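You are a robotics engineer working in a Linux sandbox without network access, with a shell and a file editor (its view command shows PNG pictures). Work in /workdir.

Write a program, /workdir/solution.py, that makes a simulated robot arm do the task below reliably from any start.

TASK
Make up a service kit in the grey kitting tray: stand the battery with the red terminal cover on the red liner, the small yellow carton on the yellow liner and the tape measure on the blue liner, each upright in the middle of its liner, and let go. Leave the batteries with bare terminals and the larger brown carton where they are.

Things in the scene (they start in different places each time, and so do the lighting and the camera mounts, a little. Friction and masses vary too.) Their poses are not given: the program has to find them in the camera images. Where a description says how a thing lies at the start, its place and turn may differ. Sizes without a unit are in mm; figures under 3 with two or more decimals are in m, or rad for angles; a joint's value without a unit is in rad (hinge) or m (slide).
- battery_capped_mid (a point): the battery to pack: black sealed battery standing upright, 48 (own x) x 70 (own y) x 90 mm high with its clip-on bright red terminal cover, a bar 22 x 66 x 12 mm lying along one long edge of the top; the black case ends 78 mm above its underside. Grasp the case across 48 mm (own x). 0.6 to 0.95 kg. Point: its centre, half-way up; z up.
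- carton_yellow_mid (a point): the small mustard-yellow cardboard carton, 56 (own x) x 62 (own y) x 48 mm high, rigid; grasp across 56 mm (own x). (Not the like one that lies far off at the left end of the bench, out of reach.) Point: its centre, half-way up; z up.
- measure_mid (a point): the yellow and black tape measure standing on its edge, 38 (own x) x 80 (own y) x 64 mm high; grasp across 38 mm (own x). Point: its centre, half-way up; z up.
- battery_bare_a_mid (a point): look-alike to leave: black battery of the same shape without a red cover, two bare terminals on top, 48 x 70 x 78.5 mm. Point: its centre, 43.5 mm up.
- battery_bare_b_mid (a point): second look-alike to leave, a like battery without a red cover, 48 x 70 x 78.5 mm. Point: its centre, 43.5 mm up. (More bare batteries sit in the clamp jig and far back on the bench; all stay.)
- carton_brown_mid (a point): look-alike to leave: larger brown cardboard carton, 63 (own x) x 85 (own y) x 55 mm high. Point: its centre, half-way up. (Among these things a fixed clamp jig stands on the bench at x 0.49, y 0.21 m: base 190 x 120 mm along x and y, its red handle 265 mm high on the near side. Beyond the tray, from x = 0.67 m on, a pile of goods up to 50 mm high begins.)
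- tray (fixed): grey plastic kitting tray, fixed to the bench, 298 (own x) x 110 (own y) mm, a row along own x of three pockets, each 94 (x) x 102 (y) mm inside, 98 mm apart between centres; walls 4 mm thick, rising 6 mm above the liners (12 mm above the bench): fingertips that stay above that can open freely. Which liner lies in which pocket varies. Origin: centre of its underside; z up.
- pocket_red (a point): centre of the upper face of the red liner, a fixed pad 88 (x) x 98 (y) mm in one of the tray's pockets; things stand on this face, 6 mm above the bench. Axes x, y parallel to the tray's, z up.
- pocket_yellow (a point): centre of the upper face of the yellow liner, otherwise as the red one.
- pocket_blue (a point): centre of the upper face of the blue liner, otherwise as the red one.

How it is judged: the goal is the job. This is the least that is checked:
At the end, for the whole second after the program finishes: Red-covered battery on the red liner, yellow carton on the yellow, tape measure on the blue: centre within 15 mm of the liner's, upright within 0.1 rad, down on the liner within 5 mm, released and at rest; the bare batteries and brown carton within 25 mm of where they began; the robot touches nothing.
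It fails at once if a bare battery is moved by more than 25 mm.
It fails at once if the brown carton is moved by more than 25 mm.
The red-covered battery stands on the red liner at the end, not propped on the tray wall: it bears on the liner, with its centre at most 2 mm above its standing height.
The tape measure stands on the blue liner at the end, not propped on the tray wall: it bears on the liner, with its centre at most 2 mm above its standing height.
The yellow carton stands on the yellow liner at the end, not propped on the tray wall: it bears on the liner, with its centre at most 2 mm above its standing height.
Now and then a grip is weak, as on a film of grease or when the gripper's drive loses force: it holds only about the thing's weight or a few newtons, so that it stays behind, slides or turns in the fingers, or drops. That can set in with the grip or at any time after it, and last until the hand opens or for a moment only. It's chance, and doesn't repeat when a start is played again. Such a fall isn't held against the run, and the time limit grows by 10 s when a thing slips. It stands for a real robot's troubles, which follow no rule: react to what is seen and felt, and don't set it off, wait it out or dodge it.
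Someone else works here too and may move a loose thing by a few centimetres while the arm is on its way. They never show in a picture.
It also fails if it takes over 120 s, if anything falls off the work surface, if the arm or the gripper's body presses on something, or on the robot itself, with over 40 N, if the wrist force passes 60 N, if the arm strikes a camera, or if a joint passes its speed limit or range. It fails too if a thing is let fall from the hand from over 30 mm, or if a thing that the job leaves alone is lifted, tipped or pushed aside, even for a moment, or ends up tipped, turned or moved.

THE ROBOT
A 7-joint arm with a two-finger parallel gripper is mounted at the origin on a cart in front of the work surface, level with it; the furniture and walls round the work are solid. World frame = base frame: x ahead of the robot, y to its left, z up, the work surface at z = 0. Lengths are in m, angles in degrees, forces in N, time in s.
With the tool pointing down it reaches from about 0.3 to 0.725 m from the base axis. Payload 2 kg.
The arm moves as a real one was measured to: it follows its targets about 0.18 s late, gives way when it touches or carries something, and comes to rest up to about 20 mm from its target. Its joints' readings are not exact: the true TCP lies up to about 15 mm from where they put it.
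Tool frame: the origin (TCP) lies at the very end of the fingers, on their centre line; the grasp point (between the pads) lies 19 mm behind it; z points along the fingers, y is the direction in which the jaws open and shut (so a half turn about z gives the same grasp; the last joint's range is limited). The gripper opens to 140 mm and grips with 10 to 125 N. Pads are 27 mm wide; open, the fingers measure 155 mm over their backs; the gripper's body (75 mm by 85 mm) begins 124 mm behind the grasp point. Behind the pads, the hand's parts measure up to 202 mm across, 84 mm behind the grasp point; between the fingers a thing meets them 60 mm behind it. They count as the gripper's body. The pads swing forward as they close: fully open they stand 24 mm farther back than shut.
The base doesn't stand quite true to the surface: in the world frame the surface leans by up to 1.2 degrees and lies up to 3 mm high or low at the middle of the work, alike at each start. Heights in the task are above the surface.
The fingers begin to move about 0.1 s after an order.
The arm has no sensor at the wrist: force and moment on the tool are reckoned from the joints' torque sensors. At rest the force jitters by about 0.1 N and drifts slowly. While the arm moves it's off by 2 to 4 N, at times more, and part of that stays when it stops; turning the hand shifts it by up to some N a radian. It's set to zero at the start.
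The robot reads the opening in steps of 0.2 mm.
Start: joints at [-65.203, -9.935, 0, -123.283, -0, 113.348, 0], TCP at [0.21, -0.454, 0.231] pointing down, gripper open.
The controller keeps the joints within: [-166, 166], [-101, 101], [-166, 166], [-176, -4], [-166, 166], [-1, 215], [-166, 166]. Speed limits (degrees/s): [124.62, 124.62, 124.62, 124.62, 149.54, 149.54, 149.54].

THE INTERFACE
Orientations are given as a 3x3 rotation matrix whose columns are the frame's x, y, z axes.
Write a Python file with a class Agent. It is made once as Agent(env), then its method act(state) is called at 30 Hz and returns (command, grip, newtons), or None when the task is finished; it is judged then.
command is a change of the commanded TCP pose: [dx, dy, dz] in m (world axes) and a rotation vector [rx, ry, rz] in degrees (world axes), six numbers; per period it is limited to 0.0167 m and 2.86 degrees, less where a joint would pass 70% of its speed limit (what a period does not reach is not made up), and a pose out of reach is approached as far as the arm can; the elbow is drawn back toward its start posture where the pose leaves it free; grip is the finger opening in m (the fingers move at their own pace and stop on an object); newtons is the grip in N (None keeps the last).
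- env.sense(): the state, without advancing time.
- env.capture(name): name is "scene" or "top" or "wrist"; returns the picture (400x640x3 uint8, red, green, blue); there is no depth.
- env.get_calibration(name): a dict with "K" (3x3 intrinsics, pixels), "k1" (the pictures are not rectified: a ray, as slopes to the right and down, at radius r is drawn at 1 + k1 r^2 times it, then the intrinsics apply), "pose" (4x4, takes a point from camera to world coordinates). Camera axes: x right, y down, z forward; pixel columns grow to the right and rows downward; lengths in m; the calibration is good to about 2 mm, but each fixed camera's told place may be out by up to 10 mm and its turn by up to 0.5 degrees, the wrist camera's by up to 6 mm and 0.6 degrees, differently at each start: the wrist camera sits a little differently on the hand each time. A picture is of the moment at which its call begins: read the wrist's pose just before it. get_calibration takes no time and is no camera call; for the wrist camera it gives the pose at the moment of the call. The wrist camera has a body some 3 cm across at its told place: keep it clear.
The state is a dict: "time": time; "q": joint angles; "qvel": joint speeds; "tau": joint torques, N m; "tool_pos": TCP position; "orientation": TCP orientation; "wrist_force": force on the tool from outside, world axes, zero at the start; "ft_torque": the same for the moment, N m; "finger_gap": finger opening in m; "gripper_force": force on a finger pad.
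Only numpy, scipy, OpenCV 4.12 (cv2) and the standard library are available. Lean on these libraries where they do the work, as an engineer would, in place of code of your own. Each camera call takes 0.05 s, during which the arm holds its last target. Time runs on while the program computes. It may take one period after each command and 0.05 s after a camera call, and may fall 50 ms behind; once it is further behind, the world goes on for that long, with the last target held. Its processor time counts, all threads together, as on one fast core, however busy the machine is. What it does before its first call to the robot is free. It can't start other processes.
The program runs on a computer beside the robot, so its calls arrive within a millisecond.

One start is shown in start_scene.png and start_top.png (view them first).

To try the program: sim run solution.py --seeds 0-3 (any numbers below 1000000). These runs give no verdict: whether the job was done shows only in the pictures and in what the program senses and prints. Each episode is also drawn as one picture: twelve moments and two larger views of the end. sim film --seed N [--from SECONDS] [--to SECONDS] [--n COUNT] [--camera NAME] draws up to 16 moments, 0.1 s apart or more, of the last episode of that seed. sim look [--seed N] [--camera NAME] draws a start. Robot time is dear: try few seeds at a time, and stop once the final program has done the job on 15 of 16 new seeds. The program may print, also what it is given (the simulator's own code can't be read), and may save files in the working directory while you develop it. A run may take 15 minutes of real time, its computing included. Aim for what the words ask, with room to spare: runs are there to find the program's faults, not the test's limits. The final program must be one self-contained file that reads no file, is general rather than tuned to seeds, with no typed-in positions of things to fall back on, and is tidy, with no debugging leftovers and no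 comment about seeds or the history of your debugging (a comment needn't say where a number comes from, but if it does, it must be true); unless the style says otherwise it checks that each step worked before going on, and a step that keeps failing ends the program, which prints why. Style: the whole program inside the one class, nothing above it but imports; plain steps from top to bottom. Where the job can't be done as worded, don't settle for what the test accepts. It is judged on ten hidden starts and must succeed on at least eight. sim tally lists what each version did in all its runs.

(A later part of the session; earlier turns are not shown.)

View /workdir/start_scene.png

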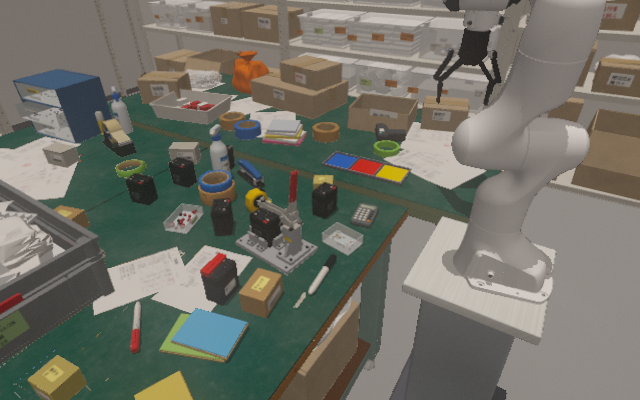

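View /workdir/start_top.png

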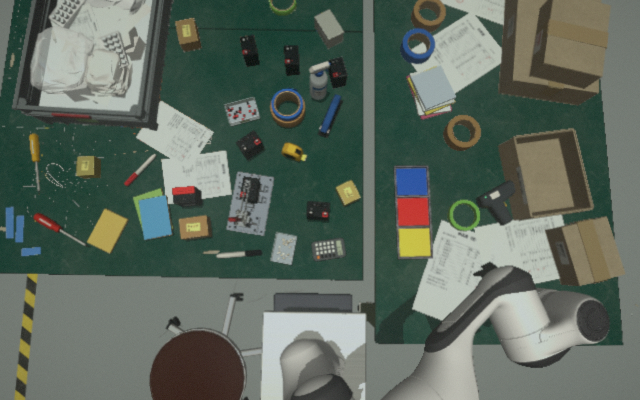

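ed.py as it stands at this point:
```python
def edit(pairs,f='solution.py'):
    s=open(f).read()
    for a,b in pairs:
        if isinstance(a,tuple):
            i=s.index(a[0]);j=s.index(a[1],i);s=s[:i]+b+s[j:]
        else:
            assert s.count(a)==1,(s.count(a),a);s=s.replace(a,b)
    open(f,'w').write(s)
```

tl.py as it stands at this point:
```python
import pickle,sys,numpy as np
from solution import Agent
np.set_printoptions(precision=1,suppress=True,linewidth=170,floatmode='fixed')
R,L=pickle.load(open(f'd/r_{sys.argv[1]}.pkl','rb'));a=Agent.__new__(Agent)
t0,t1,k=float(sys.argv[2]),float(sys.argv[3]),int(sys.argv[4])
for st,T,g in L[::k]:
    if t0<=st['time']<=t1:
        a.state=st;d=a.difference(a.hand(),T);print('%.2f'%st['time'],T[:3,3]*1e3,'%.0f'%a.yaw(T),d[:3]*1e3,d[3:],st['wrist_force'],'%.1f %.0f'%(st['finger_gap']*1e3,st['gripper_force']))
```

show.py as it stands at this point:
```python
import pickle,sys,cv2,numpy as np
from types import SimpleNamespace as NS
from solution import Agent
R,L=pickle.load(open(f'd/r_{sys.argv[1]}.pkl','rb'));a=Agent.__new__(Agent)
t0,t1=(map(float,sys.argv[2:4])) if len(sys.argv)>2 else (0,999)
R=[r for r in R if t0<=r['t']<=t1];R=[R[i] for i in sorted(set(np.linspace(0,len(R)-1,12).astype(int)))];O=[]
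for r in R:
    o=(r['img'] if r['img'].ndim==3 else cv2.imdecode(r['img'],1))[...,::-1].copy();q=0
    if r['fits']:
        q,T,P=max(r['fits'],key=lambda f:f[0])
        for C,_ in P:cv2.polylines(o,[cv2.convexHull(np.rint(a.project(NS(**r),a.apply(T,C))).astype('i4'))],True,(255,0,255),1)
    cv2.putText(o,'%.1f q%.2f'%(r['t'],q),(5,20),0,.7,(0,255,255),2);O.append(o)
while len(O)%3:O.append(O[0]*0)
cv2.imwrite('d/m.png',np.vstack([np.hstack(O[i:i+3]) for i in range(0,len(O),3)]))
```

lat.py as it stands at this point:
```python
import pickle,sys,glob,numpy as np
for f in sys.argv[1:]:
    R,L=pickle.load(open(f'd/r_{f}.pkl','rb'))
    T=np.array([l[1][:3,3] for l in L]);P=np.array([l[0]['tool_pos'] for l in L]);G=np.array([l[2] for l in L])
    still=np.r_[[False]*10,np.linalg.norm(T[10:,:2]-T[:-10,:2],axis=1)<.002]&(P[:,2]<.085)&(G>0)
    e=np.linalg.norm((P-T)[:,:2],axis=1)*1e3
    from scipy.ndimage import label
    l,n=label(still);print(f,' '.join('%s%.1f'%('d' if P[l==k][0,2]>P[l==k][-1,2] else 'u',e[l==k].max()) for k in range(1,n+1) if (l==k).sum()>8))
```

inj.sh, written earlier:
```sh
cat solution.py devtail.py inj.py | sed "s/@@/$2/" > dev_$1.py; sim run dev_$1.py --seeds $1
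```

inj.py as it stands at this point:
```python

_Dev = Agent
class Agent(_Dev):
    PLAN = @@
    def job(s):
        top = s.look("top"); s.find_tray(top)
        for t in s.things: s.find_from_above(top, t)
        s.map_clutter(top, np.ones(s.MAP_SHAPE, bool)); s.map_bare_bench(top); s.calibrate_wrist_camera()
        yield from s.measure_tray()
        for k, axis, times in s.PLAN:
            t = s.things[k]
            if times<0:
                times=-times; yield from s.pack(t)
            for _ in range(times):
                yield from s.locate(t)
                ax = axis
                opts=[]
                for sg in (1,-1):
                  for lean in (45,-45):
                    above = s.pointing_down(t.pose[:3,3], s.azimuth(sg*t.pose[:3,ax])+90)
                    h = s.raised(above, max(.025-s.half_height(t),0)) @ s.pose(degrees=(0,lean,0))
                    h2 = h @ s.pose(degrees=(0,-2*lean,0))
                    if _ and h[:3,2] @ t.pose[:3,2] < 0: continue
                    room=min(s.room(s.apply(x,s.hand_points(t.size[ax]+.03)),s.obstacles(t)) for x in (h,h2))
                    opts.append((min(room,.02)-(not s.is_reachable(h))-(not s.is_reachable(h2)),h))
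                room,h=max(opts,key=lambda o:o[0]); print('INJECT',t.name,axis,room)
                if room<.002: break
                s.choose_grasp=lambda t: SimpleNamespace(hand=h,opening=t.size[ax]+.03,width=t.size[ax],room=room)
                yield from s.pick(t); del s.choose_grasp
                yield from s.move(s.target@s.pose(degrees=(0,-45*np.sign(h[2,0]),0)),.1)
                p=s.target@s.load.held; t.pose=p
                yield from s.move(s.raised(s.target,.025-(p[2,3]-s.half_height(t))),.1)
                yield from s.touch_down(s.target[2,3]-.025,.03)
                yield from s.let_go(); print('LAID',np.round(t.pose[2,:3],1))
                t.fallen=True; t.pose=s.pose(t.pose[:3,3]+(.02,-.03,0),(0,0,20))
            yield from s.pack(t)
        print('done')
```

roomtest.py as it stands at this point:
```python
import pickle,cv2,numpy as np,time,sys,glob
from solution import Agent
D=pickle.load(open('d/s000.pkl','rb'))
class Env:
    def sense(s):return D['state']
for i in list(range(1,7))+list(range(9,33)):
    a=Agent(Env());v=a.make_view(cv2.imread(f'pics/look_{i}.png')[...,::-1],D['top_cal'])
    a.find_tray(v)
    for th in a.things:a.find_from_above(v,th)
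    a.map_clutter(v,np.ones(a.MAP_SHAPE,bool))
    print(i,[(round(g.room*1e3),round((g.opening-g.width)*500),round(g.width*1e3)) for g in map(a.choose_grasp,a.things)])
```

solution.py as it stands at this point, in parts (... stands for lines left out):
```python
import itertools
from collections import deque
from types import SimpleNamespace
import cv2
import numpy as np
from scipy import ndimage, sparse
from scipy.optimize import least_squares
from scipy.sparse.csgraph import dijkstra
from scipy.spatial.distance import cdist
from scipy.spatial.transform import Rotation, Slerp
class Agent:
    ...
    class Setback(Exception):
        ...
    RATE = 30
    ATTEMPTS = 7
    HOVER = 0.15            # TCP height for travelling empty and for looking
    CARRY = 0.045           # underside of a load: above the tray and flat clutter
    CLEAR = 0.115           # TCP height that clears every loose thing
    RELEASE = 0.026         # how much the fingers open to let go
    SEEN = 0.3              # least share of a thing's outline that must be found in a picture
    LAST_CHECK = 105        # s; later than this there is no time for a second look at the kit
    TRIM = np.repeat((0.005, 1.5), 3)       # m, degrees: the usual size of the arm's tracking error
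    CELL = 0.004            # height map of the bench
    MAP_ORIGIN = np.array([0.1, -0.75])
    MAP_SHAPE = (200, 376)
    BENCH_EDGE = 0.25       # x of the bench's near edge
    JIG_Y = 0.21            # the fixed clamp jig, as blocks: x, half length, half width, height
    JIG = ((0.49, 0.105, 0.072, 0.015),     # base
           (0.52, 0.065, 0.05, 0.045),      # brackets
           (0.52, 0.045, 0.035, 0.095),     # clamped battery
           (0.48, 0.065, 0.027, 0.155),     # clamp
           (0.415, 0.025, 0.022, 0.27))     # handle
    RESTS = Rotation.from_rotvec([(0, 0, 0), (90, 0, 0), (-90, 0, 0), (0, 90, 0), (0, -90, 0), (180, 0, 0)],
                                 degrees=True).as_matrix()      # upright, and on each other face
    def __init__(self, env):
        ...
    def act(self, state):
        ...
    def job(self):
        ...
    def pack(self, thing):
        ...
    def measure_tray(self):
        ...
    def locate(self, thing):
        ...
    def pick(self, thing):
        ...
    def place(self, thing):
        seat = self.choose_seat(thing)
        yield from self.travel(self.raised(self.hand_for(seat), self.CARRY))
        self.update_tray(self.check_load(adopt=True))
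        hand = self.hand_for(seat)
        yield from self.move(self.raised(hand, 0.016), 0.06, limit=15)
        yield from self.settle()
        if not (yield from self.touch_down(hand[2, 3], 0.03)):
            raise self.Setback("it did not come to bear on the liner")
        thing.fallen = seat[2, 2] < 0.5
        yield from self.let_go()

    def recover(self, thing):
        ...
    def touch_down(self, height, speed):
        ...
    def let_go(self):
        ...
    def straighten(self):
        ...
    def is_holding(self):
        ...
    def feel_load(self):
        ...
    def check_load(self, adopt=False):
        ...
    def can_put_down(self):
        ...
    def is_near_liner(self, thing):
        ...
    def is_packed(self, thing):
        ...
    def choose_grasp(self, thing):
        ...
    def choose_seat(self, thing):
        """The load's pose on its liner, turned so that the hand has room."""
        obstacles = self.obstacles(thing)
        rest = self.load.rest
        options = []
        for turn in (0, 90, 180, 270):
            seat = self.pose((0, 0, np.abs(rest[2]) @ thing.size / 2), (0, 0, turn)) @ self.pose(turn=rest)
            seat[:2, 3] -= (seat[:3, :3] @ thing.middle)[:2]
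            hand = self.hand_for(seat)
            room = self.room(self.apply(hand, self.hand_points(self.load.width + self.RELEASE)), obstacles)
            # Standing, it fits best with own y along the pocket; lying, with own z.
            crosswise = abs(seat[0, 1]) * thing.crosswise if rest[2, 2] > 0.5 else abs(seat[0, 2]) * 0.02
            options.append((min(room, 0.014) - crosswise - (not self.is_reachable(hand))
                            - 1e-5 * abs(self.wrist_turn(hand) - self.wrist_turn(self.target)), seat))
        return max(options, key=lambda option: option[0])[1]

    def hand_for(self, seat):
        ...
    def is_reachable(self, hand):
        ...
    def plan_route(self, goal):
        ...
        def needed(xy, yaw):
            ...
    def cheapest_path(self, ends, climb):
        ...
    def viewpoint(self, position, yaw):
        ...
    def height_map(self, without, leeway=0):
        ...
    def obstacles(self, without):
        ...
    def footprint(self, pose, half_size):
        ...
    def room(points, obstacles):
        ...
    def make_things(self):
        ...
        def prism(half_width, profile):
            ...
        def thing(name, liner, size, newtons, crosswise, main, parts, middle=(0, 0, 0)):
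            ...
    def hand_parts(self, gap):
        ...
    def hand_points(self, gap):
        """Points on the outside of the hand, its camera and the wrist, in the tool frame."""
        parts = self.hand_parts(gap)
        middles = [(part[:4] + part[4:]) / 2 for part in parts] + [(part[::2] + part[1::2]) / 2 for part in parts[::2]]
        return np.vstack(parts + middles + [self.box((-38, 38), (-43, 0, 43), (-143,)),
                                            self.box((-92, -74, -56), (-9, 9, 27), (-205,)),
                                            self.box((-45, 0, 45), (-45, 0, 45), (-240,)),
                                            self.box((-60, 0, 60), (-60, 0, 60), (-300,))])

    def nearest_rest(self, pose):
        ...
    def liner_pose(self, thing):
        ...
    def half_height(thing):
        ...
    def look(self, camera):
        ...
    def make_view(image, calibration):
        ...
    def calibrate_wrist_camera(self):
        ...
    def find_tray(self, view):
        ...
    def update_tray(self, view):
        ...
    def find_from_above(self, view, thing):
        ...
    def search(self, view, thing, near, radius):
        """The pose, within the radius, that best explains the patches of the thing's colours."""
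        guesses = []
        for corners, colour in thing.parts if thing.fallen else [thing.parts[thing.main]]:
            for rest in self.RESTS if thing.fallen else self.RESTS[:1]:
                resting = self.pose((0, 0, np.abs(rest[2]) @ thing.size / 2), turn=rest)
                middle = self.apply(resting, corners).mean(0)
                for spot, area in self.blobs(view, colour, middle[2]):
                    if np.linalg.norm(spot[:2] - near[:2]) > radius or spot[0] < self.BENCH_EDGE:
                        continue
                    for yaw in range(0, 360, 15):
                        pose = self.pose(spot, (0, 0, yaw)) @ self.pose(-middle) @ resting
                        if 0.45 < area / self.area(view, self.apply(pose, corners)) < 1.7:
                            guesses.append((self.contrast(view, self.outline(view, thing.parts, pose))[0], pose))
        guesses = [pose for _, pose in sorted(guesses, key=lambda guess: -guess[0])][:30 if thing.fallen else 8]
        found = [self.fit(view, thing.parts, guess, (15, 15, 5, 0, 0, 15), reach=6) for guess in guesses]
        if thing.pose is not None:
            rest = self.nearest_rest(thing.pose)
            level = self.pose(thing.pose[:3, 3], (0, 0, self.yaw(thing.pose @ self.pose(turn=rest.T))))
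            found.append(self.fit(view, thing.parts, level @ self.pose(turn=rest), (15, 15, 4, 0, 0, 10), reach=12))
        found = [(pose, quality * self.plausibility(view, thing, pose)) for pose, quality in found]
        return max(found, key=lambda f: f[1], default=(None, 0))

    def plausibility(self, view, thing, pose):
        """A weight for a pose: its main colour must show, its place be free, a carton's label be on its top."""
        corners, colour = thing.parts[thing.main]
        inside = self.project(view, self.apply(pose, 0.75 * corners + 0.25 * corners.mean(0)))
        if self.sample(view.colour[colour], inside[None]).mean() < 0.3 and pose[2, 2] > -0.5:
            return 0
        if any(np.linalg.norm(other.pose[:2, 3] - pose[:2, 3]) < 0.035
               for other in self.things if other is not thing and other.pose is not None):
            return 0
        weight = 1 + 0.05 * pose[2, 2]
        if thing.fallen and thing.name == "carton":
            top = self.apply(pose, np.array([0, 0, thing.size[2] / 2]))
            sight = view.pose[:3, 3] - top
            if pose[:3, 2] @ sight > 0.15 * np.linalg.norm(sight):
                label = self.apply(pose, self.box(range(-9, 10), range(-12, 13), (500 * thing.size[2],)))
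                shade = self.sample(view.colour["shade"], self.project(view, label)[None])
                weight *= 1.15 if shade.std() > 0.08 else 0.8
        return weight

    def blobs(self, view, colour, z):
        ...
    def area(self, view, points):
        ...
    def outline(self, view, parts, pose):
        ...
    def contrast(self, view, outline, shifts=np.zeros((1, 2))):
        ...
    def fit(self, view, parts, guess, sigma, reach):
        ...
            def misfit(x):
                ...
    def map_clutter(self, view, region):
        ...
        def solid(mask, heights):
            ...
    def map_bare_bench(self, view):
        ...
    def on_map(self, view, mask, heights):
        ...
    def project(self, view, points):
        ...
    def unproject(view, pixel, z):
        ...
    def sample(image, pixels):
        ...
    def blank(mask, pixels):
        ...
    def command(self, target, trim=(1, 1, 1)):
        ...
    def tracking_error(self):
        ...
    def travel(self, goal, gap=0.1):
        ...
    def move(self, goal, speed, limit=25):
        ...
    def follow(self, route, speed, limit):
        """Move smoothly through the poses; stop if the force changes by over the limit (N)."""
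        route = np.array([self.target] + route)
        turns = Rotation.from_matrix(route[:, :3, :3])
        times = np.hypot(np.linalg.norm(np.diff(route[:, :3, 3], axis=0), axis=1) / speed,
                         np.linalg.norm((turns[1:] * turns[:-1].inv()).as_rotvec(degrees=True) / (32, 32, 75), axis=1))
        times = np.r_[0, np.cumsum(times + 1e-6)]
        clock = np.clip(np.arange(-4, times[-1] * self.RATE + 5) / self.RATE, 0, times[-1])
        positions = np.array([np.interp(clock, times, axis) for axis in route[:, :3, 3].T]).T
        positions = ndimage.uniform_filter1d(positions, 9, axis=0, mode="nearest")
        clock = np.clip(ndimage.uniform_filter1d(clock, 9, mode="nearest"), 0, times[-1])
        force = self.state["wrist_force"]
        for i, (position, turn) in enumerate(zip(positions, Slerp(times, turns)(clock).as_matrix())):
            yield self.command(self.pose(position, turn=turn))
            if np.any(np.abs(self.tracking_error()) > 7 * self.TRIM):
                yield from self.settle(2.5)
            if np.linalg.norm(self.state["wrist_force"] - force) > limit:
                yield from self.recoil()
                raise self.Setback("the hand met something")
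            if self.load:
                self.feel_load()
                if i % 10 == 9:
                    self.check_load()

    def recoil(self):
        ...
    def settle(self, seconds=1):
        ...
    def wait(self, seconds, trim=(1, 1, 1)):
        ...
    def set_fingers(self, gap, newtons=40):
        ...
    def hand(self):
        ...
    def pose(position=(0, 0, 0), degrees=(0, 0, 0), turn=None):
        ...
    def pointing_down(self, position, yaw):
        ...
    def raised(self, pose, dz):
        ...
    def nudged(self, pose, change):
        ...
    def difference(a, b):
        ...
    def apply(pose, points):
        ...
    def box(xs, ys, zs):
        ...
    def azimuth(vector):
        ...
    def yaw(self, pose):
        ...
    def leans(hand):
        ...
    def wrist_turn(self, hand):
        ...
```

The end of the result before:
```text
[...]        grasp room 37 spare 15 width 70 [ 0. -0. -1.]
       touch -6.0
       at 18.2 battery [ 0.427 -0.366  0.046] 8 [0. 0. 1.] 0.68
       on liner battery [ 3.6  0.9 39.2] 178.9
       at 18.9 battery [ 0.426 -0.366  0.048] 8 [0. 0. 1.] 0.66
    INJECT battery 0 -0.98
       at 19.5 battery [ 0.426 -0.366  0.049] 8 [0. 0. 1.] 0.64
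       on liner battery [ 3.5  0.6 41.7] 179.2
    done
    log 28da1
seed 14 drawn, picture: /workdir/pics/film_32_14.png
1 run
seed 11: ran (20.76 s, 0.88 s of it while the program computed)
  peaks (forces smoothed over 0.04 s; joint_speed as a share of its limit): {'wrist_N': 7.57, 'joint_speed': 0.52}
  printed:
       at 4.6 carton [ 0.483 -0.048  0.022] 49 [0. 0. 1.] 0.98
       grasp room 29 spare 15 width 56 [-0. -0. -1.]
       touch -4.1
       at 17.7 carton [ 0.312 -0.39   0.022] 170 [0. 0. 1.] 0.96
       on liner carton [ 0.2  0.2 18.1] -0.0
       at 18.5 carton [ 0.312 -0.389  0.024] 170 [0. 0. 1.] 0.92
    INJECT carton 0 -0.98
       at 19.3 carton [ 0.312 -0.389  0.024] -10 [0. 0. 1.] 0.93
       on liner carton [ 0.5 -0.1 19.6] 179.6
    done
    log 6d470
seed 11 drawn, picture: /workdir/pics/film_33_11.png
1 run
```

```bash
cd /workdir; cat > e9.py <<'E'
from ed import edit
edit([
(("            # Standing, it fits best","        return max(options, key=lambda option: option[0])[1]"),'''            if rest[2, 2] > 0.5:        # it fits best with own y along the pocket
                awkward = abs(seat[0, 1]) * thing.crosswise
            else:                       # the next grasp leans toward its top, and must be in reach
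                wrist = self.apply(self.liner_pose(thing) @ seat, np.array([0, 0, 0.25]))
                awkward = 0.02 * abs(seat[0, 2]) + 0.03 * (not 0.41 < np.linalg.norm(wrist[:2]) < 0.73)
            options.append((min(room, 0.014) - awkward - (not self.is_reachable(hand))
                            - 1e-5 * abs(self.wrist_turn(hand) - self.wrist_turn(self.target)), seat))
'''),
])
s=open('/workdir/inj.py').read()
i=s.index("                    h2 = h @");j=s.index("            yield from s.pack(t)\n        print('done')")
s=s[:i]+'''                    if _ and h[:3,2] @ t.pose[:3,2] < 0: continue
                    room=s.room(s.apply(h,s.hand_points(t.size[ax]+.03)),s.obstacles(t))
                    opts.append((min(room,.02)-(not s.is_reachable(h)),h))
                room,h=max(opts,key=lambda o:o[0]); print('INJECT',t.name,axis,room)
                if room<.002: break
                if _==0 and not hasattr(t,'o'): t.o=t.pose[:3,3].copy()
                s.choose_grasp=lambda t: SimpleNamespace(hand=h,opening=t.size[ax]+.03,width=t.size[ax],room=room)
                yield from s.pick(t); del s.choose_grasp
                s.liner_pose=lambda x: s.pose((*t.o[:2],0),(0,0,25)) if x is t else Agent.liner_pose(s,x); s.update_tray=lambda v:None
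                yield from s.place(t); del s.liner_pose, s.update_tray
                print('LAID',s.state['time'],np.round(t.pose[2,:3],1), s.yaw(t.pose))
                t.fallen=True
            t.pose=s.pose(t.pose[:3,3]+(.02,-.03,0),(0,0,20))
'''+s[j:]
s=s.replace("times=-times; yield","t.o=t.pose[:3,3].copy(); times=-times; yield")
open('/workdir/inj.py','w').write(s)
E
python3 e9.py; sh inj.sh 14 "[(0,0,-1)]"; sh inj.sh 12 "[(1,0,-1)]"
```

```text
seed 14: ran (71.57 s, 1.28 s of it while the program computed)
  peaks (forces smoothed over 0.04 s; joint_speed as a share of its limit): {'wrist_N': 9.81, 'joint_speed': 0.53}
  printed:
       at 5.2 battery [ 0.486 -0.027  0.046] 29 [0. 0. 1.] 0.82
       grasp room 36 spare 15 width 70 [ 0. -0. -1.]
       touch -6.1
       at 18.2 battery [ 0.426 -0.366  0.046] 8 [0. 0. 1.] 0.66
       on liner battery [ 3.7  0.9 38.9] 179.2
       at 18.9 battery [ 0.426 -0.366  0.048] 8 [0. 0. 1.] 0.66
    INJECT battery 0 0.02
       grasp room 20 spare 15 width 48 [ 0.1 -0.7 -0.7]
       touch -4.0
    LAID 38.625 [ 0.  1. -0.] 24.65139571698507
       at 39.5 battery [ 0.481 -0.011  0.034] 24 [0. 1. 0.] 0.83
       grasp room 10 spare 8 width 48 [-0.3  0.6 -0.7]
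       touch 0.7
       at 59.5 battery [ 0.435 -0.366  0.049] 9 [0. 0. 1.] 0.52
       on liner battery [-9.4  2.6 42.4] 179.9
       grasp room 1000 spare 15 width 48 [-0. -0. -1.]
       touch -2.2
       at 70.1 battery [ 0.425 -0.366  0.047] 9 [0. 0. 1.] 0.72
       on liner battery [ 0.7  0.1 41.5] -180.0
    done
    log 28da1
seed 14 drawn, picture: /workdir/pics/film_34_14.png
1 run
seed 12: ran (65.29 s, 1.31 s of it while the program computed)
  peaks (forces smoothed over 0.04 s; joint_speed as a share of its limit): {'wrist_N': 7.17, 'joint_speed': 0.53}
  printed:
       at 3.8 carton [ 0.609 -0.041  0.023] -14 [0. 0. 1.] 1.03
       grasp room 24 spare 15 width 56 [-0.  0. -1.]
       touch -2.9
       at 15.6 carton [ 0.559 -0.308  0.028] -6 [0. 0. 1.] 0.98
       on liner carton [-0.   0.4 21.1] 0.4
       at 16.4 carton [ 0.559 -0.308  0.029] -7 [0. 0. 1.] 1.01
    INJECT carton 0 0.02
       grasp room 20 spare 15 width 56 [-0.1 -0.7 -0.7]
       held 27.5 [-2.6  0.2 -4.6] 0.76 0.97
       held 32.6 [-0.3  0.1 -0.8] 0.66 0.97
       touch 6.9
    LAID 39.2583 [-0.  1. -0.] -154.93091392770765
       at 40.1 carton [ 0.602 -0.03   0.03 ] -157 [0. 1. 0.] 0.94
       grasp room 14 spare 15 width 56 [ 0.3 -0.6 -0.7]
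       touch 0.8
       at 63.7 carton [ 0.564 -0.303  0.03 ] -7 [0. 0. 1.] 0.94
       on liner carton [-0.3  1.  22.9] -0.2
    done
    log 64931
seed 12 drawn, picture: /workdir/pics/film_35_12.png
1 run
```

View /workdir/pics/film_35_12.png

View /workdir/pics/film_34_14.png

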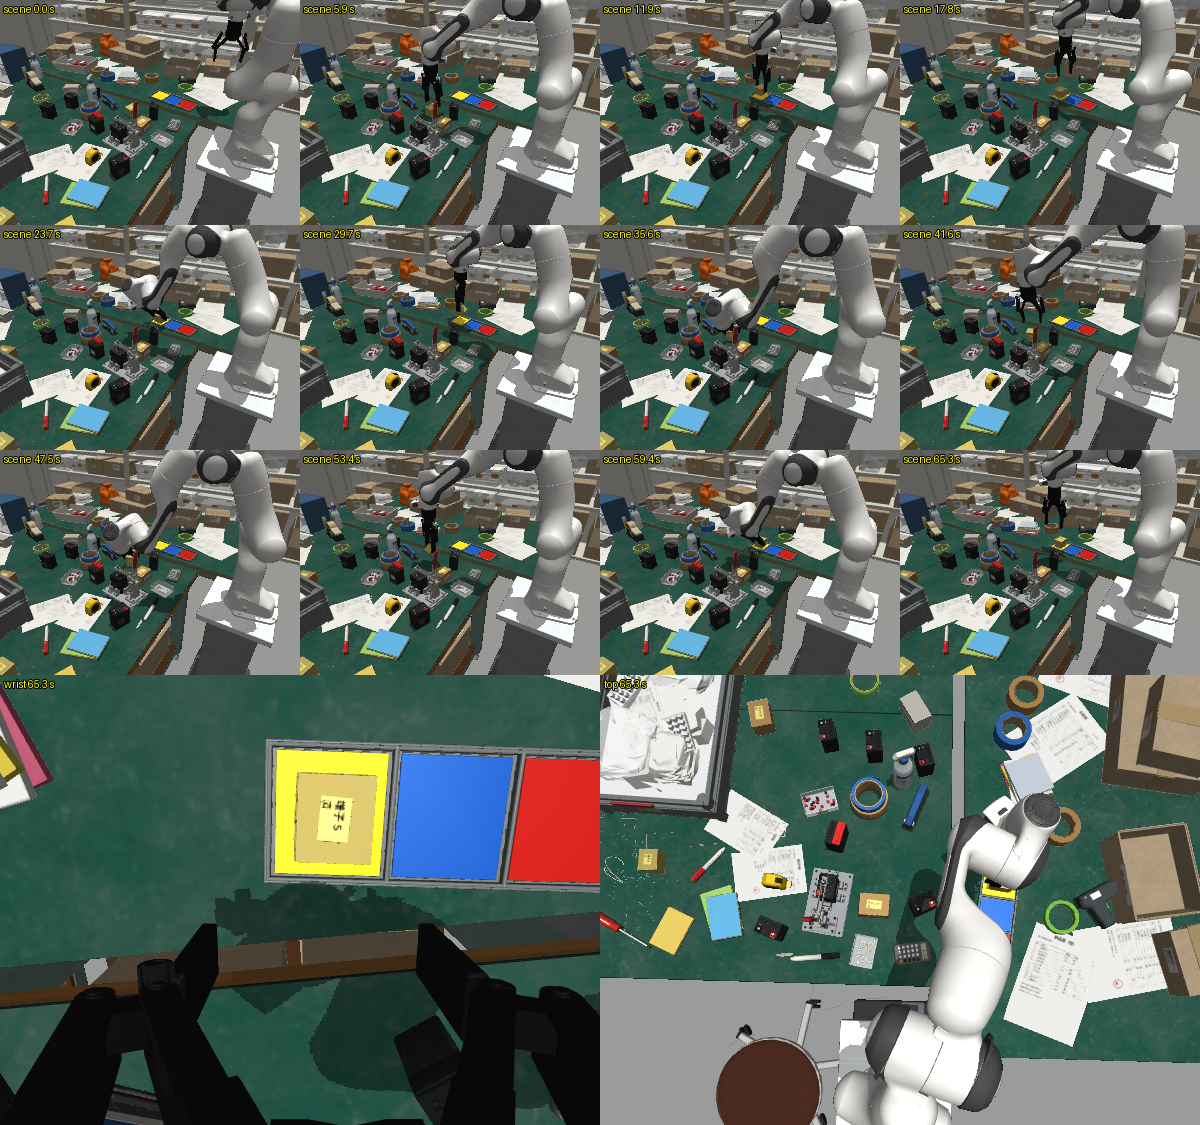

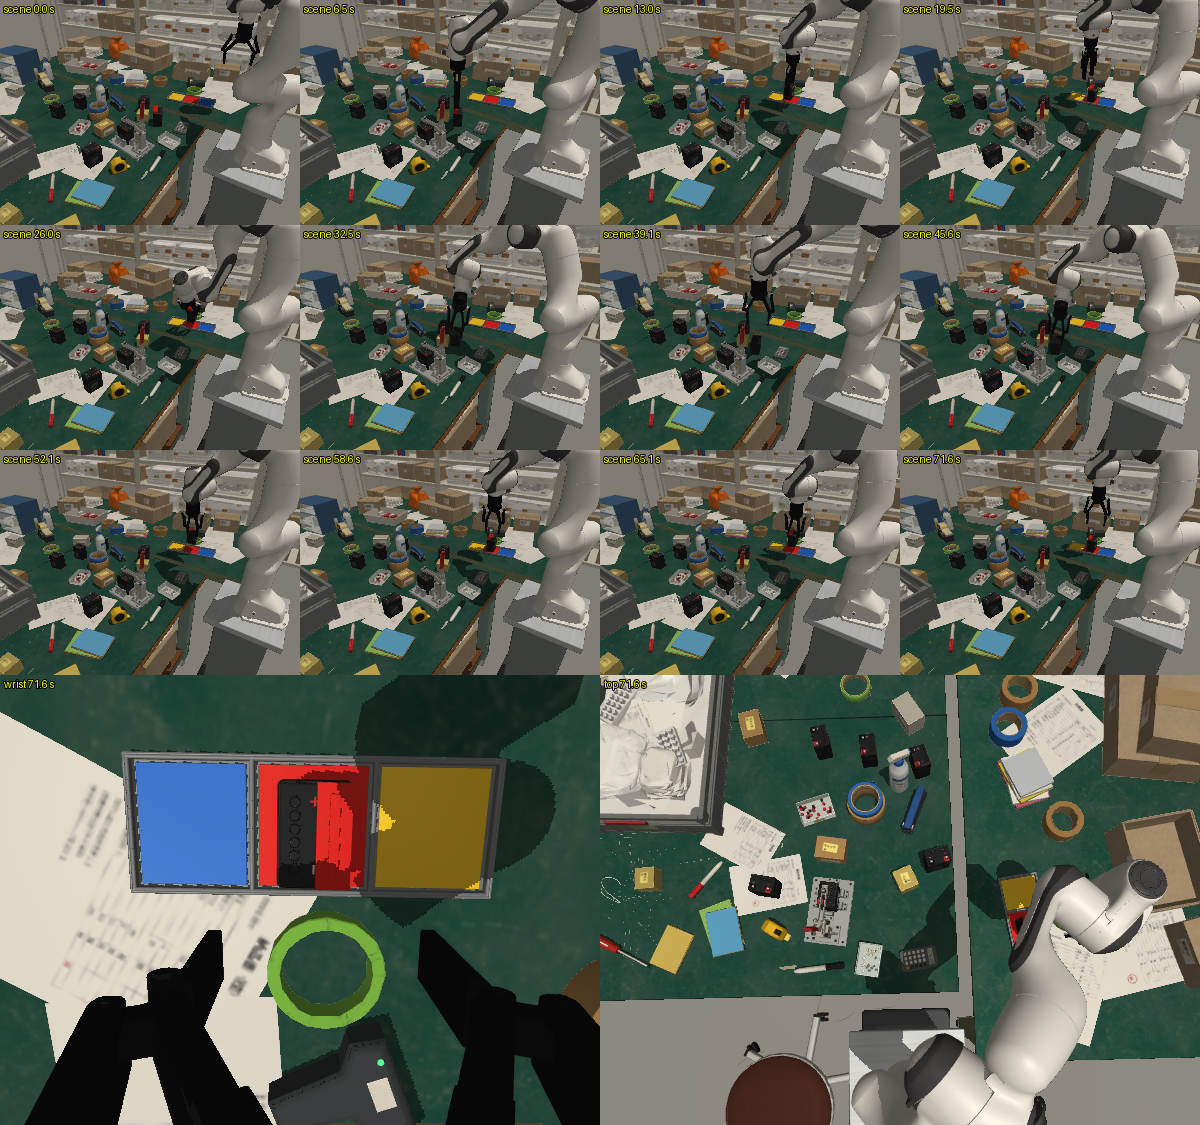

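```bash
cd /workdir; cat > lab.py <<'E'
import pickle,glob,cv2,numpy as np
from solution import Agent
a=Agent.__new__(Agent);a.things=a.make_things();th=a.things[1];U=[];N=[]
for f in glob.glob('d/r_*.pkl'):
    try:R,L=pickle.load(open(f,'rb'))
    except Exception: continue
    for r in R[2:]:
        F=[x for x in r['fits'] if len(x[2])==1 and x[0]>.6]
        if F and r['gap']>.09 and r['cam']=='wrist':
            im=r['img'] if r['img'].ndim==3 else cv2.imdecode(r['img'],1);v=a.make_view(im,{k:r[k] for k in('K','k1','pose')})
            q,T,_=max(F,key=lambda x:x[0]);S=cv2.morphologyEx(v.colour['shade'],cv2.MORPH_TOPHAT,np.ones((7,7)))
            for ax in range(3):
              for sg in(1,-1):
                n=sg*T[:3,ax];c=T[:3,3]+n*th.size[ax]/2;s=v.pose[:3,3]-c;cs=n@s/np.linalg.norm(s)
                if cs>.15:
                    g=[range(-11,12)]*3;g[ax]=(sg*500*th.size[ax],);uv=a.project(v,a.apply(T,a.box(*g)))[None]
                    print(f[4:9],round(r['t']),'xyz'[ax],'cos %.2f std %.3f hat %.3f yellow %.2f'%(cs,a.sample(v.colour['shade'],uv).std(),a.sample(S,uv).mean(),a.sample(v.colour['yellow'],uv).mean()))
E
python3 lab.py
cat > drop.py <<'E'

_Dev = Agent
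class Agent(_Dev):
    n=0
    def act(s,st):
        r=super().act(st)
        if r is not None and s.load and s.load.thing.name==@@ and (s.n or np.linalg.norm(st['tool_pos'][:2]-s.load.origin)>.09) and s.n<4:
            s.n+=1
            if s.n==1: print('DROP',st['time'],st['tool_pos'])
            return r[0],s.load.width+.008,r[2]
        return r
E
cat solution.py devtail.py drop.py | sed "s/@@/'battery'/" > dev.py; sim run dev.py --seeds 18
```

```text
64931 4 z cos 0.99 std 0.146 hat 0.055 yellow 1.00
64931 16 z cos 1.00 std 0.177 hat 0.061 yellow 1.00
64931 16 z cos 1.00 std 0.184 hat 0.063 yellow 1.00
64931 40 y cos 1.00 std 0.002 hat 0.002 yellow 1.00
64931 64 z cos 1.00 std 0.101 hat 0.033 yellow 0.40
ca6f9 6 z cos 0.98 std 0.161 hat 0.050 yellow 1.00
ca6f9 7 z cos 0.99 std 0.141 hat 0.049 yellow 1.00
ca6f9 24 z cos 0.99 std 0.139 hat 0.052 yellow 1.00
ae966 21 z cos 1.00 std 0.181 hat 0.054 yellow 1.00
ae966 23 x cos 0.17 std 0.069 hat 0.024 yellow 0.11
ae966 23 z cos 0.95 std 0.177 hat 0.045 yellow 1.00
ae966 37 z cos 1.00 std 0.181 hat 0.052 yellow 1.00
ae966 38 z cos 1.00 std 0.167 hat 0.049 yellow 1.00
ae966 49 z cos 1.00 std 0.108 hat 0.037 yellow 1.00
6d470 5 z cos 0.99 std 0.080 hat 0.024 yellow 0.39
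6d470 18 z cos 0.99 std 0.147 hat 0.054 yellow 1.00
6d470 18 z cos 1.00 std 0.153 hat 0.053 yellow 1.00
6d470 19 z cos 1.00 std 0.150 hat 0.057 yellow 1.00
92db6 38 z cos 1.00 std 0.100 hat 0.043 yellow 1.00
92db6 53 z cos 1.00 std 0.112 hat 0.038 yellow 1.00
d0d35 5 z cos 0.99 std 0.193 hat 0.055 yellow 1.00
d0d35 19 z cos 1.00 std 0.159 hat 0.055 yellow 1.00
seed 18: ran (69.33 s, 3.11 s of it while the program computed)
  peaks (forces smoothed over 0.04 s; joint_speed as a share of its limit): {'wrist_N': 10.74, 'joint_speed': 0.62}; upsets: ['battery_capped was moved 35 mm at 39.6 s']
  printed:
       at 4.3 tape measure [ 0.612 -0.045  0.037] -171 [0. 0. 1.] 0.95
       grasp room 30 spare 15 width 38 [-0. -0. -1.]
       touch -0.7
       at 16.7 tape measure [ 0.475 -0.34   0.036] 172 [0. 0. 1.] 0.93
       on liner tape measure [-2.   1.9 30.8] 0.4
       at 21.0 carton [0.659 0.127 0.028] 125 [0. 0. 1.] 1.03
       grasp room 29 spare 15 width 56 [ 0. -0. -1.]
       touch -2.2
       at 37.0 carton [ 0.374 -0.326  0.026] 171 [0. 0. 1.] 0.97
       on liner carton [ 0.4 -0.1 21.1] -0.2
       at 40.9 battery [0.572 0.34  0.039] 61 [0. 0. 1.] 0.94
       grasp room 19 spare 15 width 48 [-0. -0. -1.]
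    DROP 47.5167 [0.62400975 0.26594778 0.13464219]
       held 47.7 [-1.8  2.2 13.4] 0.76 0.79
       held 48.1 [-5.9  2.2  3.4] 0.14 0.79
       slip 73 49.3
    48.2 s, battery: the grip is slipping
       touch 39.1
       at 50.9 battery [0.645 0.131 0.047] 57 [0. 0. 1.] 0.97
       grasp room 21 spare 15 width 48 [-0. -0. -1.]
       held 60.5 [-2.6  0.5 -3.6] 0.76 0.8
       touch -0.9
       at 65.3 battery [ 0.569 -0.359  0.047] -9 [0. 0. 1.] 0.76
       on liner battery [ 0.2 -1.  41.7] 180.0
       at 66.6 carton [ 0.374 -0.326  0.026] 171 [0. 0. 1.] 0.98
       on liner carton [ 0.3 -0.2 21.1] -0.2
       at 67.7 tape measure [ 0.475 -0.339  0.038] 171 [0. 0. 1.] 0.92
       on liner tape measure [-2.   1.7 32.7] 0.1
    Kit complete.
    log 3330f
seed 18 drawn, picture: /workdir/pics/film_36_18.png
1 run
```

```bash
cd /workdir; cat > sat.py <<'E'
import pickle,glob,cv2,numpy as np
from solution import Agent
a=Agent.__new__(Agent);a.things=a.make_things();S=[];P=[];M=[]
for f in glob.glob('d/r_*.pkl'):
    try:R,L=pickle.load(open(f,'rb'))
    except Exception: continue
    for r in R[2:]:
        im=r['img'] if r['img'].ndim==3 else cv2.imdecode(r['img'],1);v=a.make_view(im,{k:r[k] for k in('K','k1','pose')});h=cv2.cvtColor(v.rgb,cv2.COLOR_RGB2HSV)
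        F=[x for x in r['fits'] if len(x[2])==1 and x[0]>.5]
        if F:
            T=max(F,key=lambda x:x[0])[1]
            if T[2,2]>.9:S.append(a.sample(h,a.project(v,a.apply(T,a.box((-23,23),(-25,0,25),(24,))))[None])[0])
S=np.vstack(S);print(np.percentile(S,[0,.5,5,50,95,99.5,100],axis=0).round(2))
for i in range(33,57):
    h=cv2.cvtColor(cv2.imread(f'pics/look_{i}.png').astype('f4'),cv2.COLOR_BGR2HSV);P.append(np.median(h[340:370,330:380].reshape(-1,3),0)[1])
print(np.sort(P).round(2))
E
python3 sat.py; cat > e10.py <<'E'
from ed import edit
edit([
(("                label = self.apply(pose, self.box(range(-9","        return weight"),'''                label = self.project(view, self.apply(pose, self.box(range(-11, 12), range(-11, 12), (24,))))[None]
                ink = cv2.morphologyEx(view.colour["shade"], cv2.MORPH_TOPHAT, np.ones((7, 7)))
                red, _, blue = self.sample(view.rgb, label).mean((0, 1))
                weight *= 1.15 if self.sample(ink, label).mean() > 0.012 and blue < 0.88 * red else 0.8
'''),
("""            found.append(self.fit(view, thing.parts, level @ self.pose(turn=rest), (15, 15, 4, 0, 0, 10), reach=12))
""","""            pose, quality = self.fit(view, thing.parts, level @ self.pose(turn=rest), (15, 15, 4, 0, 0, 10), reach=12)
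            found.append((pose, 1.05 * quality))        # in doubt, it is still as it was
"""),
("        thing.fallen = seat[2, 2] < 0.5\n",""),
("self.box((-60, 0, 60), (-60, 0, 60), (-300,))])","self.box((-60, 0, 60), (-60, 0, 60), (-300,)),\n                                            self.box(range(-120, 121, 40), range(-120, 121, 40), (-350,))])"),
("""        force = self.state["wrist_force"]
""","""        force, lowest, boost = self.state["wrist_force"], positions[:, 2].min(), 0
"""),
("""            yield self.command(self.pose(position, turn=turn))
""","""            if self.load and self.load.slipping:        # it may hang lower now: cross tall things higher
                boost = min(boost + 0.004, 0.04, position[2] - lowest)
            yield self.command(self.pose(position + (0, 0, boost), turn=turn))
"""),
])
E
python3 e10.py; sed -i 's/s.n<4/s.n<12/; s/+.008/+.012/' drop.py; cat solution.py devtail.py drop.py | sed "s/@@/'tape measure'/" > dev.py; sim run dev.py --seeds 19
```

```text
[[4.4390e+01 6.0000e-02 9.9280e+01]
 [4.4710e+01 2.3000e-01 1.0227e+02]
 [4.5750e+01 3.8000e-01 1.0600e+02]
 [4.8000e+01 4.5000e-01 2.1103e+02]
 [5.3880e+01 4.7000e-01 2.4900e+02]
 [5.9380e+01 4.8000e-01 2.5500e+02]
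 [6.0000e+01 4.9000e-01 2.5500e+02]]
[0.   0.   0.   0.01 0.01 0.01 0.02 0.02 0.02 0.03 0.03 0.03 0.03 0.03
 0.03 0.04 0.04 0.05 0.05 0.05 0.06 0.07 0.08 0.09]
seed 19: ran (67.93 s, 4.17 s of it while the program computed)
  peaks (forces smoothed over 0.04 s; joint_speed as a share of its limit): {'wrist_N': 20.53, 'joint_speed': 0.53}
  printed:
       at 4.3 battery [ 0.524 -0.051  0.043] 150 [0. 0. 1.] 0.94
       grasp room 18 spare 15 width 48 [-0.  0. -1.]
       touch -1.4
       at 16.2 battery [ 0.375 -0.353  0.046] 171 [0. 0. 1.] 0.76
       on liner battery [ 0.7  0.8 42.7] -180.0
       at 18.8 tape measure [0.674 0.08  0.037] 170 [0. 0. 1.] 0.94
       grasp room 58 spare 15 width 38 [-0.  0. -1.]
    DROP 24.85 [0.58760587 0.04882584 0.12674538]
       slip 0 48.6
    25.2 s, tape measure: the grip is slipping
       at 29.3 tape measure [0.554 0.043 0.034] 166 [0. 0. 1.] 0.97
       grasp room 22 spare 15 width 38 [-0.  0. -1.]
       touch -1.0
       at 42.6 tape measure [ 0.474 -0.366  0.035] 171 [0. 0. 1.] 1.0
       on liner tape measure [ 1.1 -0.  30. ] -179.4
       at 47.0 carton [0.333 0.381 0.027] -170 [0. 0. 1.] 1.08
       grasp room 99 spare 15 width 56 [-0. -0. -1.]
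       touch -1.4
       at 63.9 carton [ 0.568 -0.388  0.028] 171 [0. 0. 1.] 1.05
       on liner carton [-0.9  1.4 21.1] -179.6
       at 64.9 tape measure [ 0.473 -0.365  0.036] 171 [0. 0. 1.] 0.99
       on liner tape measure [ 1.1 -0.  30.4] -179.5
       at 66.5 battery [ 0.375 -0.352  0.046] 171 [0. 0. 1.] 0.75
       on liner battery [ 0.8  0.9 42. ] -179.9
    Kit complete.
    log 68d36
seed 19 drawn, picture: /workdir/pics/film_37_19.png
1 run
```

```bash
cd /workdir; python3 tl.py 68d36 24.7 28.5 3; python3 show.py 68d36 24.4 30
```

View /workdir/d/m.png

```text
24.72 [573.5  38.4 106.2] -99 [40.3 20.7 19.3] [-0.3  0.0  0.1] [ 3.0  0.5 -2.4] 36.6 51
24.82 [562.2  28.0  87.6] -99 [31.8 23.7 41.0] [-0.3  0.6  0.1] [ 1.7  2.1 -0.9] 36.6 51
24.92 [550.0  14.6  74.4] -99 [26.3 27.9 44.6] [-0.2  0.9  0.1] [1.3 1.8 1.1] 36.6 51
25.07 [537.6  -3.0  68.7] -99 [17.5 28.1 21.0] [-0.1  1.2  0.1] [ 0.8  1.6 -1.4] 48.6 0
25.17 [527.5 -24.8  67.5] -99 [16.3 38.2  6.8] [-0.0  1.4  0.1] [ 1.1  1.8 -1.4] 48.6 0
25.27 [525.1 -32.6  64.2] -99 [ 9.7 32.6  2.2] [0.0 1.4 0.1] [ 1.6  3.1 -1.8] 48.6 0
25.37 [525.1 -32.6  59.2] -99 [ 2.0 15.2  5.9] [0.1 1.1 0.1] [ 0.6  0.6 -1.9] 48.6 0
25.47 [525.1 -32.6  54.2] -99 [-1.9  2.3 12.1] [ 0.2  0.5 -0.2] [-0.2  0.4 -1.3] 34.6 0
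25.57 [525.1 -32.6  49.2] -99 [-3.0 -1.2 16.5] [ 0.2 -0.0 -0.2] [-0.5  0.7 -0.2] 9.7 0
25.67 [525.1 -32.6  44.2] -99 [-3.5 -0.4 18.5] [ 0.2 -0.4 -0.1] [ 0.6  0.9 -0.7] 0.0 0
25.77 [525.1 -32.6  39.2] -99 [-4.6  0.7 20.3] [ 0.2 -0.5 -0.0] [ 0.6  0.2 -0.2] 0.0 0
25.87 [525.1 -32.6  34.2] -99 [-5.2  1.4 21.8] [ 0.2 -0.5  0.0] [ 0.3  0.1 -0.2] 0.0 0
25.97 [525.1 -32.6  29.2] -99 [-4.8  1.8 22.5] [ 0.1 -0.5  0.1] [0.2 0.5 0.0] 0.0 0
26.07 [525.1 -32.6  24.2] -99 [-4.6  1.8 22.3] [ 0.1 -0.4  0.1] [0.8 0.8 0.0] 0.0 0
26.17 [525.1 -32.6  19.2] -99 [-4.6  1.7 21.7] [ 0.1 -0.3  0.1] [ 0.6  0.7 -0.1] 0.0 0
26.27 [525.1 -32.6  14.2] -99 [-4.6  1.5 21.1] [ 0.1 -0.2  0.1] [ 0.8  0.8 -0.5] 0.0 0
26.37 [525.1 -32.6   9.2] -99 [-4.2  1.3 20.9] [ 0.0 -0.1  0.1] [ 1.0  0.1 -0.8] 0.0 0
26.47 [525.1 -32.6   4.2] -99 [-3.1  1.1 21.0] [ 0.0 -0.0  0.1] [ 0.7  0.1 -0.5] 0.0 0
26.57 [525.1 -32.6  -0.8] -99 [-1.8  0.9 21.3] [-0.0  0.0  0.1] [0.7 0.6 0.1] 0.0 0
26.67 [525.1 -32.6  -5.8] -99 [-0.7  0.7 21.4] [-0.1  0.0  0.1] [ 0.9  0.6 -0.1] 0.0 0
26.77 [525.1 -32.6  -7.5] -99 [ 0.1  0.6 18.1] [-0.1  0.0  0.1] [1.6 1.0 0.3] 0.0 0
26.87 [525.1 -32.6  -7.5] -99 [ 0.5  0.5 13.2] [-0.1  0.1  0.2] [ 1.4  0.4 -0.4] 6.0 0
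26.97 [525.1 -32.6  -7.5] -99 [-3.9  1.3 12.3] [-0.0  0.8  0.2] [-0.7  0.2 -0.7] 25.7 0
27.07 [525.1 -32.6  -7.5] -99 [ 0.0  1.3 13.0] [-0.1  0.2  0.2] [ 0.7 -0.0 -0.8] 26.1 0
27.17 [525.1 -32.6  -6.3] -99 [ 1.1  1.2 10.5] [-0.1  0.1  0.2] [ 0.2 -0.2 -1.1] 26.1 0
27.27 [525.1 -32.6  -1.4] -99 [1.5 1.1 5.4] [-0.1  0.0  0.2] [-0.9  0.4  1.0] 26.1 1
27.37 [525.1 -32.6   7.2] -99 [ 1.6  1.1 -3.2] [-0.1  0.0  0.2] [-1.2  0.3  0.9] 26.1 1
27.47 [525.1 -32.6  18.2] -99 [  2.1   0.9 -13.8] [-0.1 -0.0  0.2] [ 0.1 -0.1 -1.4] 26.1 0
27.57 [525.1 -32.6  29.2] -99 [  4.9   0.0 -22.8] [-0.1 -0.3  0.1] [ 0.6  0.7 -2.9] 26.1 0
27.67 [525.1 -32.6  40.2] -99 [  8.8  -0.8 -28.8] [-0.1 -0.8  0.0] [ 0.9  1.2 -2.8] 26.1 0
27.77 [525.1 -32.6  51.2] -99 [ 10.1  -1.2 -31.6] [-0.1 -0.9 -0.0] [ 0.9  0.8 -2.2] 26.1 0
27.87 [525.1 -32.6  62.2] -99 [  9.7  -1.0 -31.5] [ 0.0 -0.8 -0.1] [ 0.5  0.1 -1.9] 26.1 0
27.97 [525.1 -32.6  73.2] -99 [  8.9  -0.5 -29.3] [ 0.1 -0.6 -0.1] [ 0.7  0.8 -1.1] 26.1 0
28.07 [525.1 -32.6  84.2] -99 [  7.8   0.2 -26.7] [ 0.2 -0.5 -0.0] [ 0.5  1.3 -1.5] 26.1 0
28.17 [525.1 -32.6  95.2] -99 [  6.6   0.9 -24.5] [ 0.3 -0.4  0.0] [ 0.9 -0.0 -1.3] 26.1 0
28.27 [525.1 -32.6 105.3] -99 [  5.3   1.4 -22.5] [ 0.3 -0.2  0.0] [ 0.0  0.4 -2.1] 26.1 0
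28.37 [525.1 -32.6 111.9] -99 [  3.9   1.8 -18.1] [ 0.4 -0.2  0.0] [ 0.3 -0.2 -1.8] 26.1 0
28.47 [525.1 -32.6 114.8] -99 [  2.7   2.0 -11.3] [ 0.4 -0.1  0.0] [ 1.7 -0.1 -1.5] 26.1 0
```

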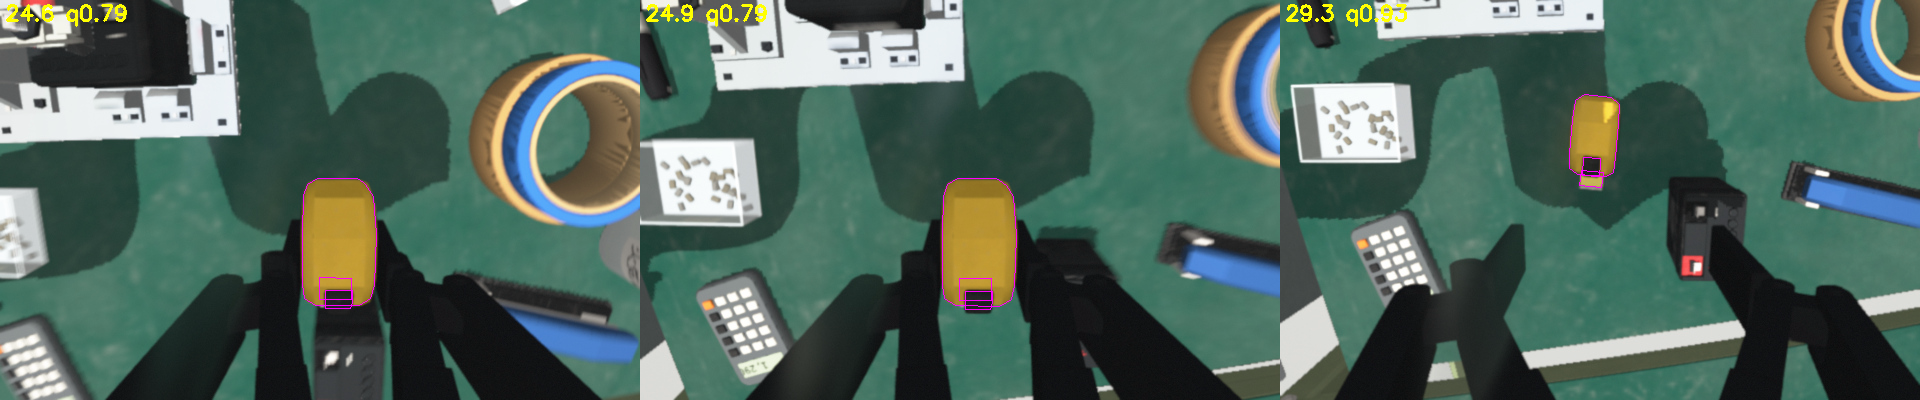

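```bash
cd /workdir; python3 lat.py 68d36 3330f 21a52 ca6f9; python3 tl.py 3330f 13.5 16 2; python3 - <<'E'
import pickle,numpy as np
R,L=pickle.load(open('d/r_68d36.pkl','rb'))
print([(round(s['time'],2),s['wrist_force'].round()) for s,_,_ in L if np.linalg.norm(s['wrist_force'])>11])
E
```

```text
68d36 d2.9 u7.5 d2.6 u10.1 d4.5 u7.4 d2.8 d4.9 u8.5
3330f d3.6 u6.7 d7.3 d3.8 u7.5 d5.0 u7.6 d2.7 u8.0
21a52 d3.3 u8.0
ca6f9 d6.5 d4.2 u7.6
13.56 [ 477.1 -335.2   40.0] -99 [ 0.6 -0.5  6.8] [0.0 0.1 0.0] [-0.6 -0.2 -0.8] 36.6 50
13.62 [ 477.1 -335.2   38.0] -99 [ 1.0 -0.9  7.9] [-0.0  0.0 -0.0] [-0.8 -0.2 -0.8] 36.6 50
13.69 [ 477.1 -335.2   36.0] -99 [ 1.4 -1.2  8.6] [-0.1 -0.0 -0.0] [-0.7 -0.1 -0.7] 36.6 50
13.76 [ 477.1 -335.2   34.0] -99 [ 1.6 -1.4  8.9] [-0.1 -0.0 -0.0] [-0.4 -0.2 -0.8] 36.6 50
13.82 [ 477.1 -335.2   32.0] -99 [ 1.8 -1.5  8.9] [-0.1 -0.0 -0.0] [-0.3 -0.1 -0.5] 36.6 50
13.89 [ 477.1 -335.2   30.0] -99 [ 1.9 -1.6  8.8] [-0.1 -0.0 -0.0] [-0.4 -0.1 -0.9] 36.6 50
13.96 [ 477.1 -335.2   28.0] -99 [ 1.9 -1.6  8.6] [-0.1  0.0 -0.0] [ 0.3 -0.0 -1.0] 36.6 50
14.03 [ 477.1 -335.2   26.0] -99 [ 2.0 -1.7  8.5] [-0.0  0.0 -0.0] [ 0.4 -0.4 -0.9] 36.6 50
14.09 [ 477.1 -335.2   24.0] -99 [ 2.0 -1.7  8.5] [-0.0  0.0 -0.0] [ 0.3 -0.9 -0.9] 36.6 50
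14.16 [ 477.1 -335.2   22.0] -99 [ 1.8 -1.5  8.4] [-0.0  0.0 -0.0] [ 0.8 -0.7 -0.9] 36.6 50
14.22 [ 477.1 -335.2   20.0] -99 [ 1.6 -1.4  8.4] [-0.0  0.0 -0.0] [-0.3 -0.9  3.1] 36.6 51
14.29 [ 477.1 -335.2   18.0] -99 [ 1.9 -1.8 10.3] [-0.1 -0.0 -0.0] [-0.0 -0.6  4.2] 36.6 51
14.36 [ 477.1 -335.2   18.0] -99 [ 1.8 -1.8 10.2] [-0.1 -0.0 -0.0] [-0.1 -0.1  4.8] 36.6 51
14.43 [ 477.1 -335.2   18.0] -99 [ 1.8 -1.9 10.2] [-0.1 -0.1 -0.0] [-0.6  0.0  6.4] 36.6 51
14.49 [ 477.1 -335.2   18.0] -99 [ 2.0 -2.0  9.3] [-0.1 -0.2 -0.0] [ 0.8 -0.8  1.1] 50.5 0
14.56 [ 477.1 -335.2   18.0] -99 [ 1.8 -1.7  7.8] [-0.1 -0.2 -0.0] [ 0.9 -0.7  0.5] 62.3 0
14.62 [ 477.1 -335.2   18.0] -99 [ 1.4 -1.3  6.3] [-0.1 -0.2 -0.0] [ 0.6 -0.1  0.7] 62.7 0
14.69 [ 477.1 -335.2   18.0] -99 [ 1.2 -1.0  5.2] [-0.1 -0.1 -0.0] [ 0.7 -0.5  0.3] 62.7 0
14.76 [ 477.1 -335.2   19.2] -99 [ 1.1 -0.9  3.5] [-0.1 -0.1 -0.0] [ 0.8 -0.5  0.4] 62.7 0
14.82 [ 477.1 -335.2   22.1] -99 [ 1.2 -0.8  0.5] [-0.1 -0.1 -0.0] [ 0.9 -0.5  0.3] 62.7 0
14.89 [ 477.1 -335.2   26.6] -99 [ 1.2 -0.8 -4.0] [-0.1 -0.1 -0.0] [ 0.7 -0.4  0.4] 62.7 0
14.96 [ 477.1 -335.2   32.7] -99 [  1.1  -0.8 -10.1] [-0.1 -0.1 -0.0] [ 0.7 -0.7  0.5] 62.7 0
15.03 [ 477.1 -335.2   40.0] -99 [  1.1  -0.9 -17.4] [-0.1 -0.1  0.0] [ 0.7 -0.4  0.4] 62.7 0
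15.09 [ 477.1 -335.2   47.3] -99 [  1.3  -1.1 -24.3] [-0.1 -0.1  0.0] [ 0.4 -0.7  0.1] 62.7 0
15.16 [ 477.1 -335.2   54.7] -99 [  2.1  -1.6 -29.7] [-0.2 -0.3  0.0] [ 0.1 -0.2 -1.4] 62.7 0
15.22 [ 477.1 -335.2   62.0] -99 [  3.9  -2.7 -33.1] [-0.5 -0.6  0.0] [ 0.1 -0.4 -2.0] 62.7 0
15.29 [ 477.1 -335.2   69.3] -99 [  5.2  -3.4 -34.6] [-0.6 -0.8  0.1] [ 0.9 -0.1 -1.7] 62.7 0
15.36 [ 477.1 -335.2   76.7] -99 [  5.7  -3.5 -34.4] [-0.6 -0.9  0.1] [ 1.1 -0.4 -2.1] 62.7 0
15.43 [ 477.1 -335.2   84.0] -99 [  5.7  -3.2 -33.0] [-0.5 -0.9  0.1] [ 0.8 -0.4 -2.3] 62.7 0
15.49 [ 477.1 -335.2   91.3] -99 [  5.4  -2.7 -31.0] [-0.5 -0.8  0.1] [ 0.0 -0.2 -0.9] 62.7 0
15.56 [ 477.1 -335.2   98.7] -99 [  4.7  -2.2 -28.9] [-0.4 -0.7  0.1] [0.2 0.1 0.2] 62.7 0
15.62 [ 477.1 -335.2  105.2] -99 [  3.9  -1.5 -26.2] [-0.3 -0.6  0.1] [ 0.8  0.5 -0.2] 62.7 0
15.69 [ 477.1 -335.2  110.0] -99 [  3.0  -0.9 -22.2] [-0.2 -0.5  0.1] [0.6 0.5 0.4] 62.7 0
15.76 [ 477.1 -335.2  113.2] -99 [  2.2  -0.4 -17.2] [-0.1 -0.4  0.0] [0.7 0.8 0.3] 62.7 0
15.82 [ 477.1 -335.2  114.8] -99 [  1.5   0.0 -11.4] [-0.1 -0.4  0.0] [1.1 0.7 0.8] 62.7 0
15.89 [ 477.1 -335.2  115.0] -99 [ 0.9  0.3 -5.7] [-0.0 -0.3  0.0] [0.1 0.6 0.7] 62.7 0
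15.96 [ 476.8 -338.3  117.2] -99 [ 0.8  3.6 -3.7] [-0.0 -0.3  0.0] [0.4 0.9 0.8] 62.7 0
[(8.11, array([-10.,   0.,  19.])), (8.18, array([-4., -0., 17.])), (8.94, array([  0.,   0., -11.])), (8.97, array([  0.,   1., -11.])), (9.01, array([ -0.,   0., -11.])), (9.04, array([ -0.,   0., -11.])), (10.06, array([  4.,   2., -10.])), (13.68, array([-1.,  5., 12.])), (22.53, array([-4., -0., 20.])), (26.93, array([-18.,   3.,  27.])), (33.94, array([-4., -1., 17.])), (61.38, array([ 1.,  3., 12.]))]
```

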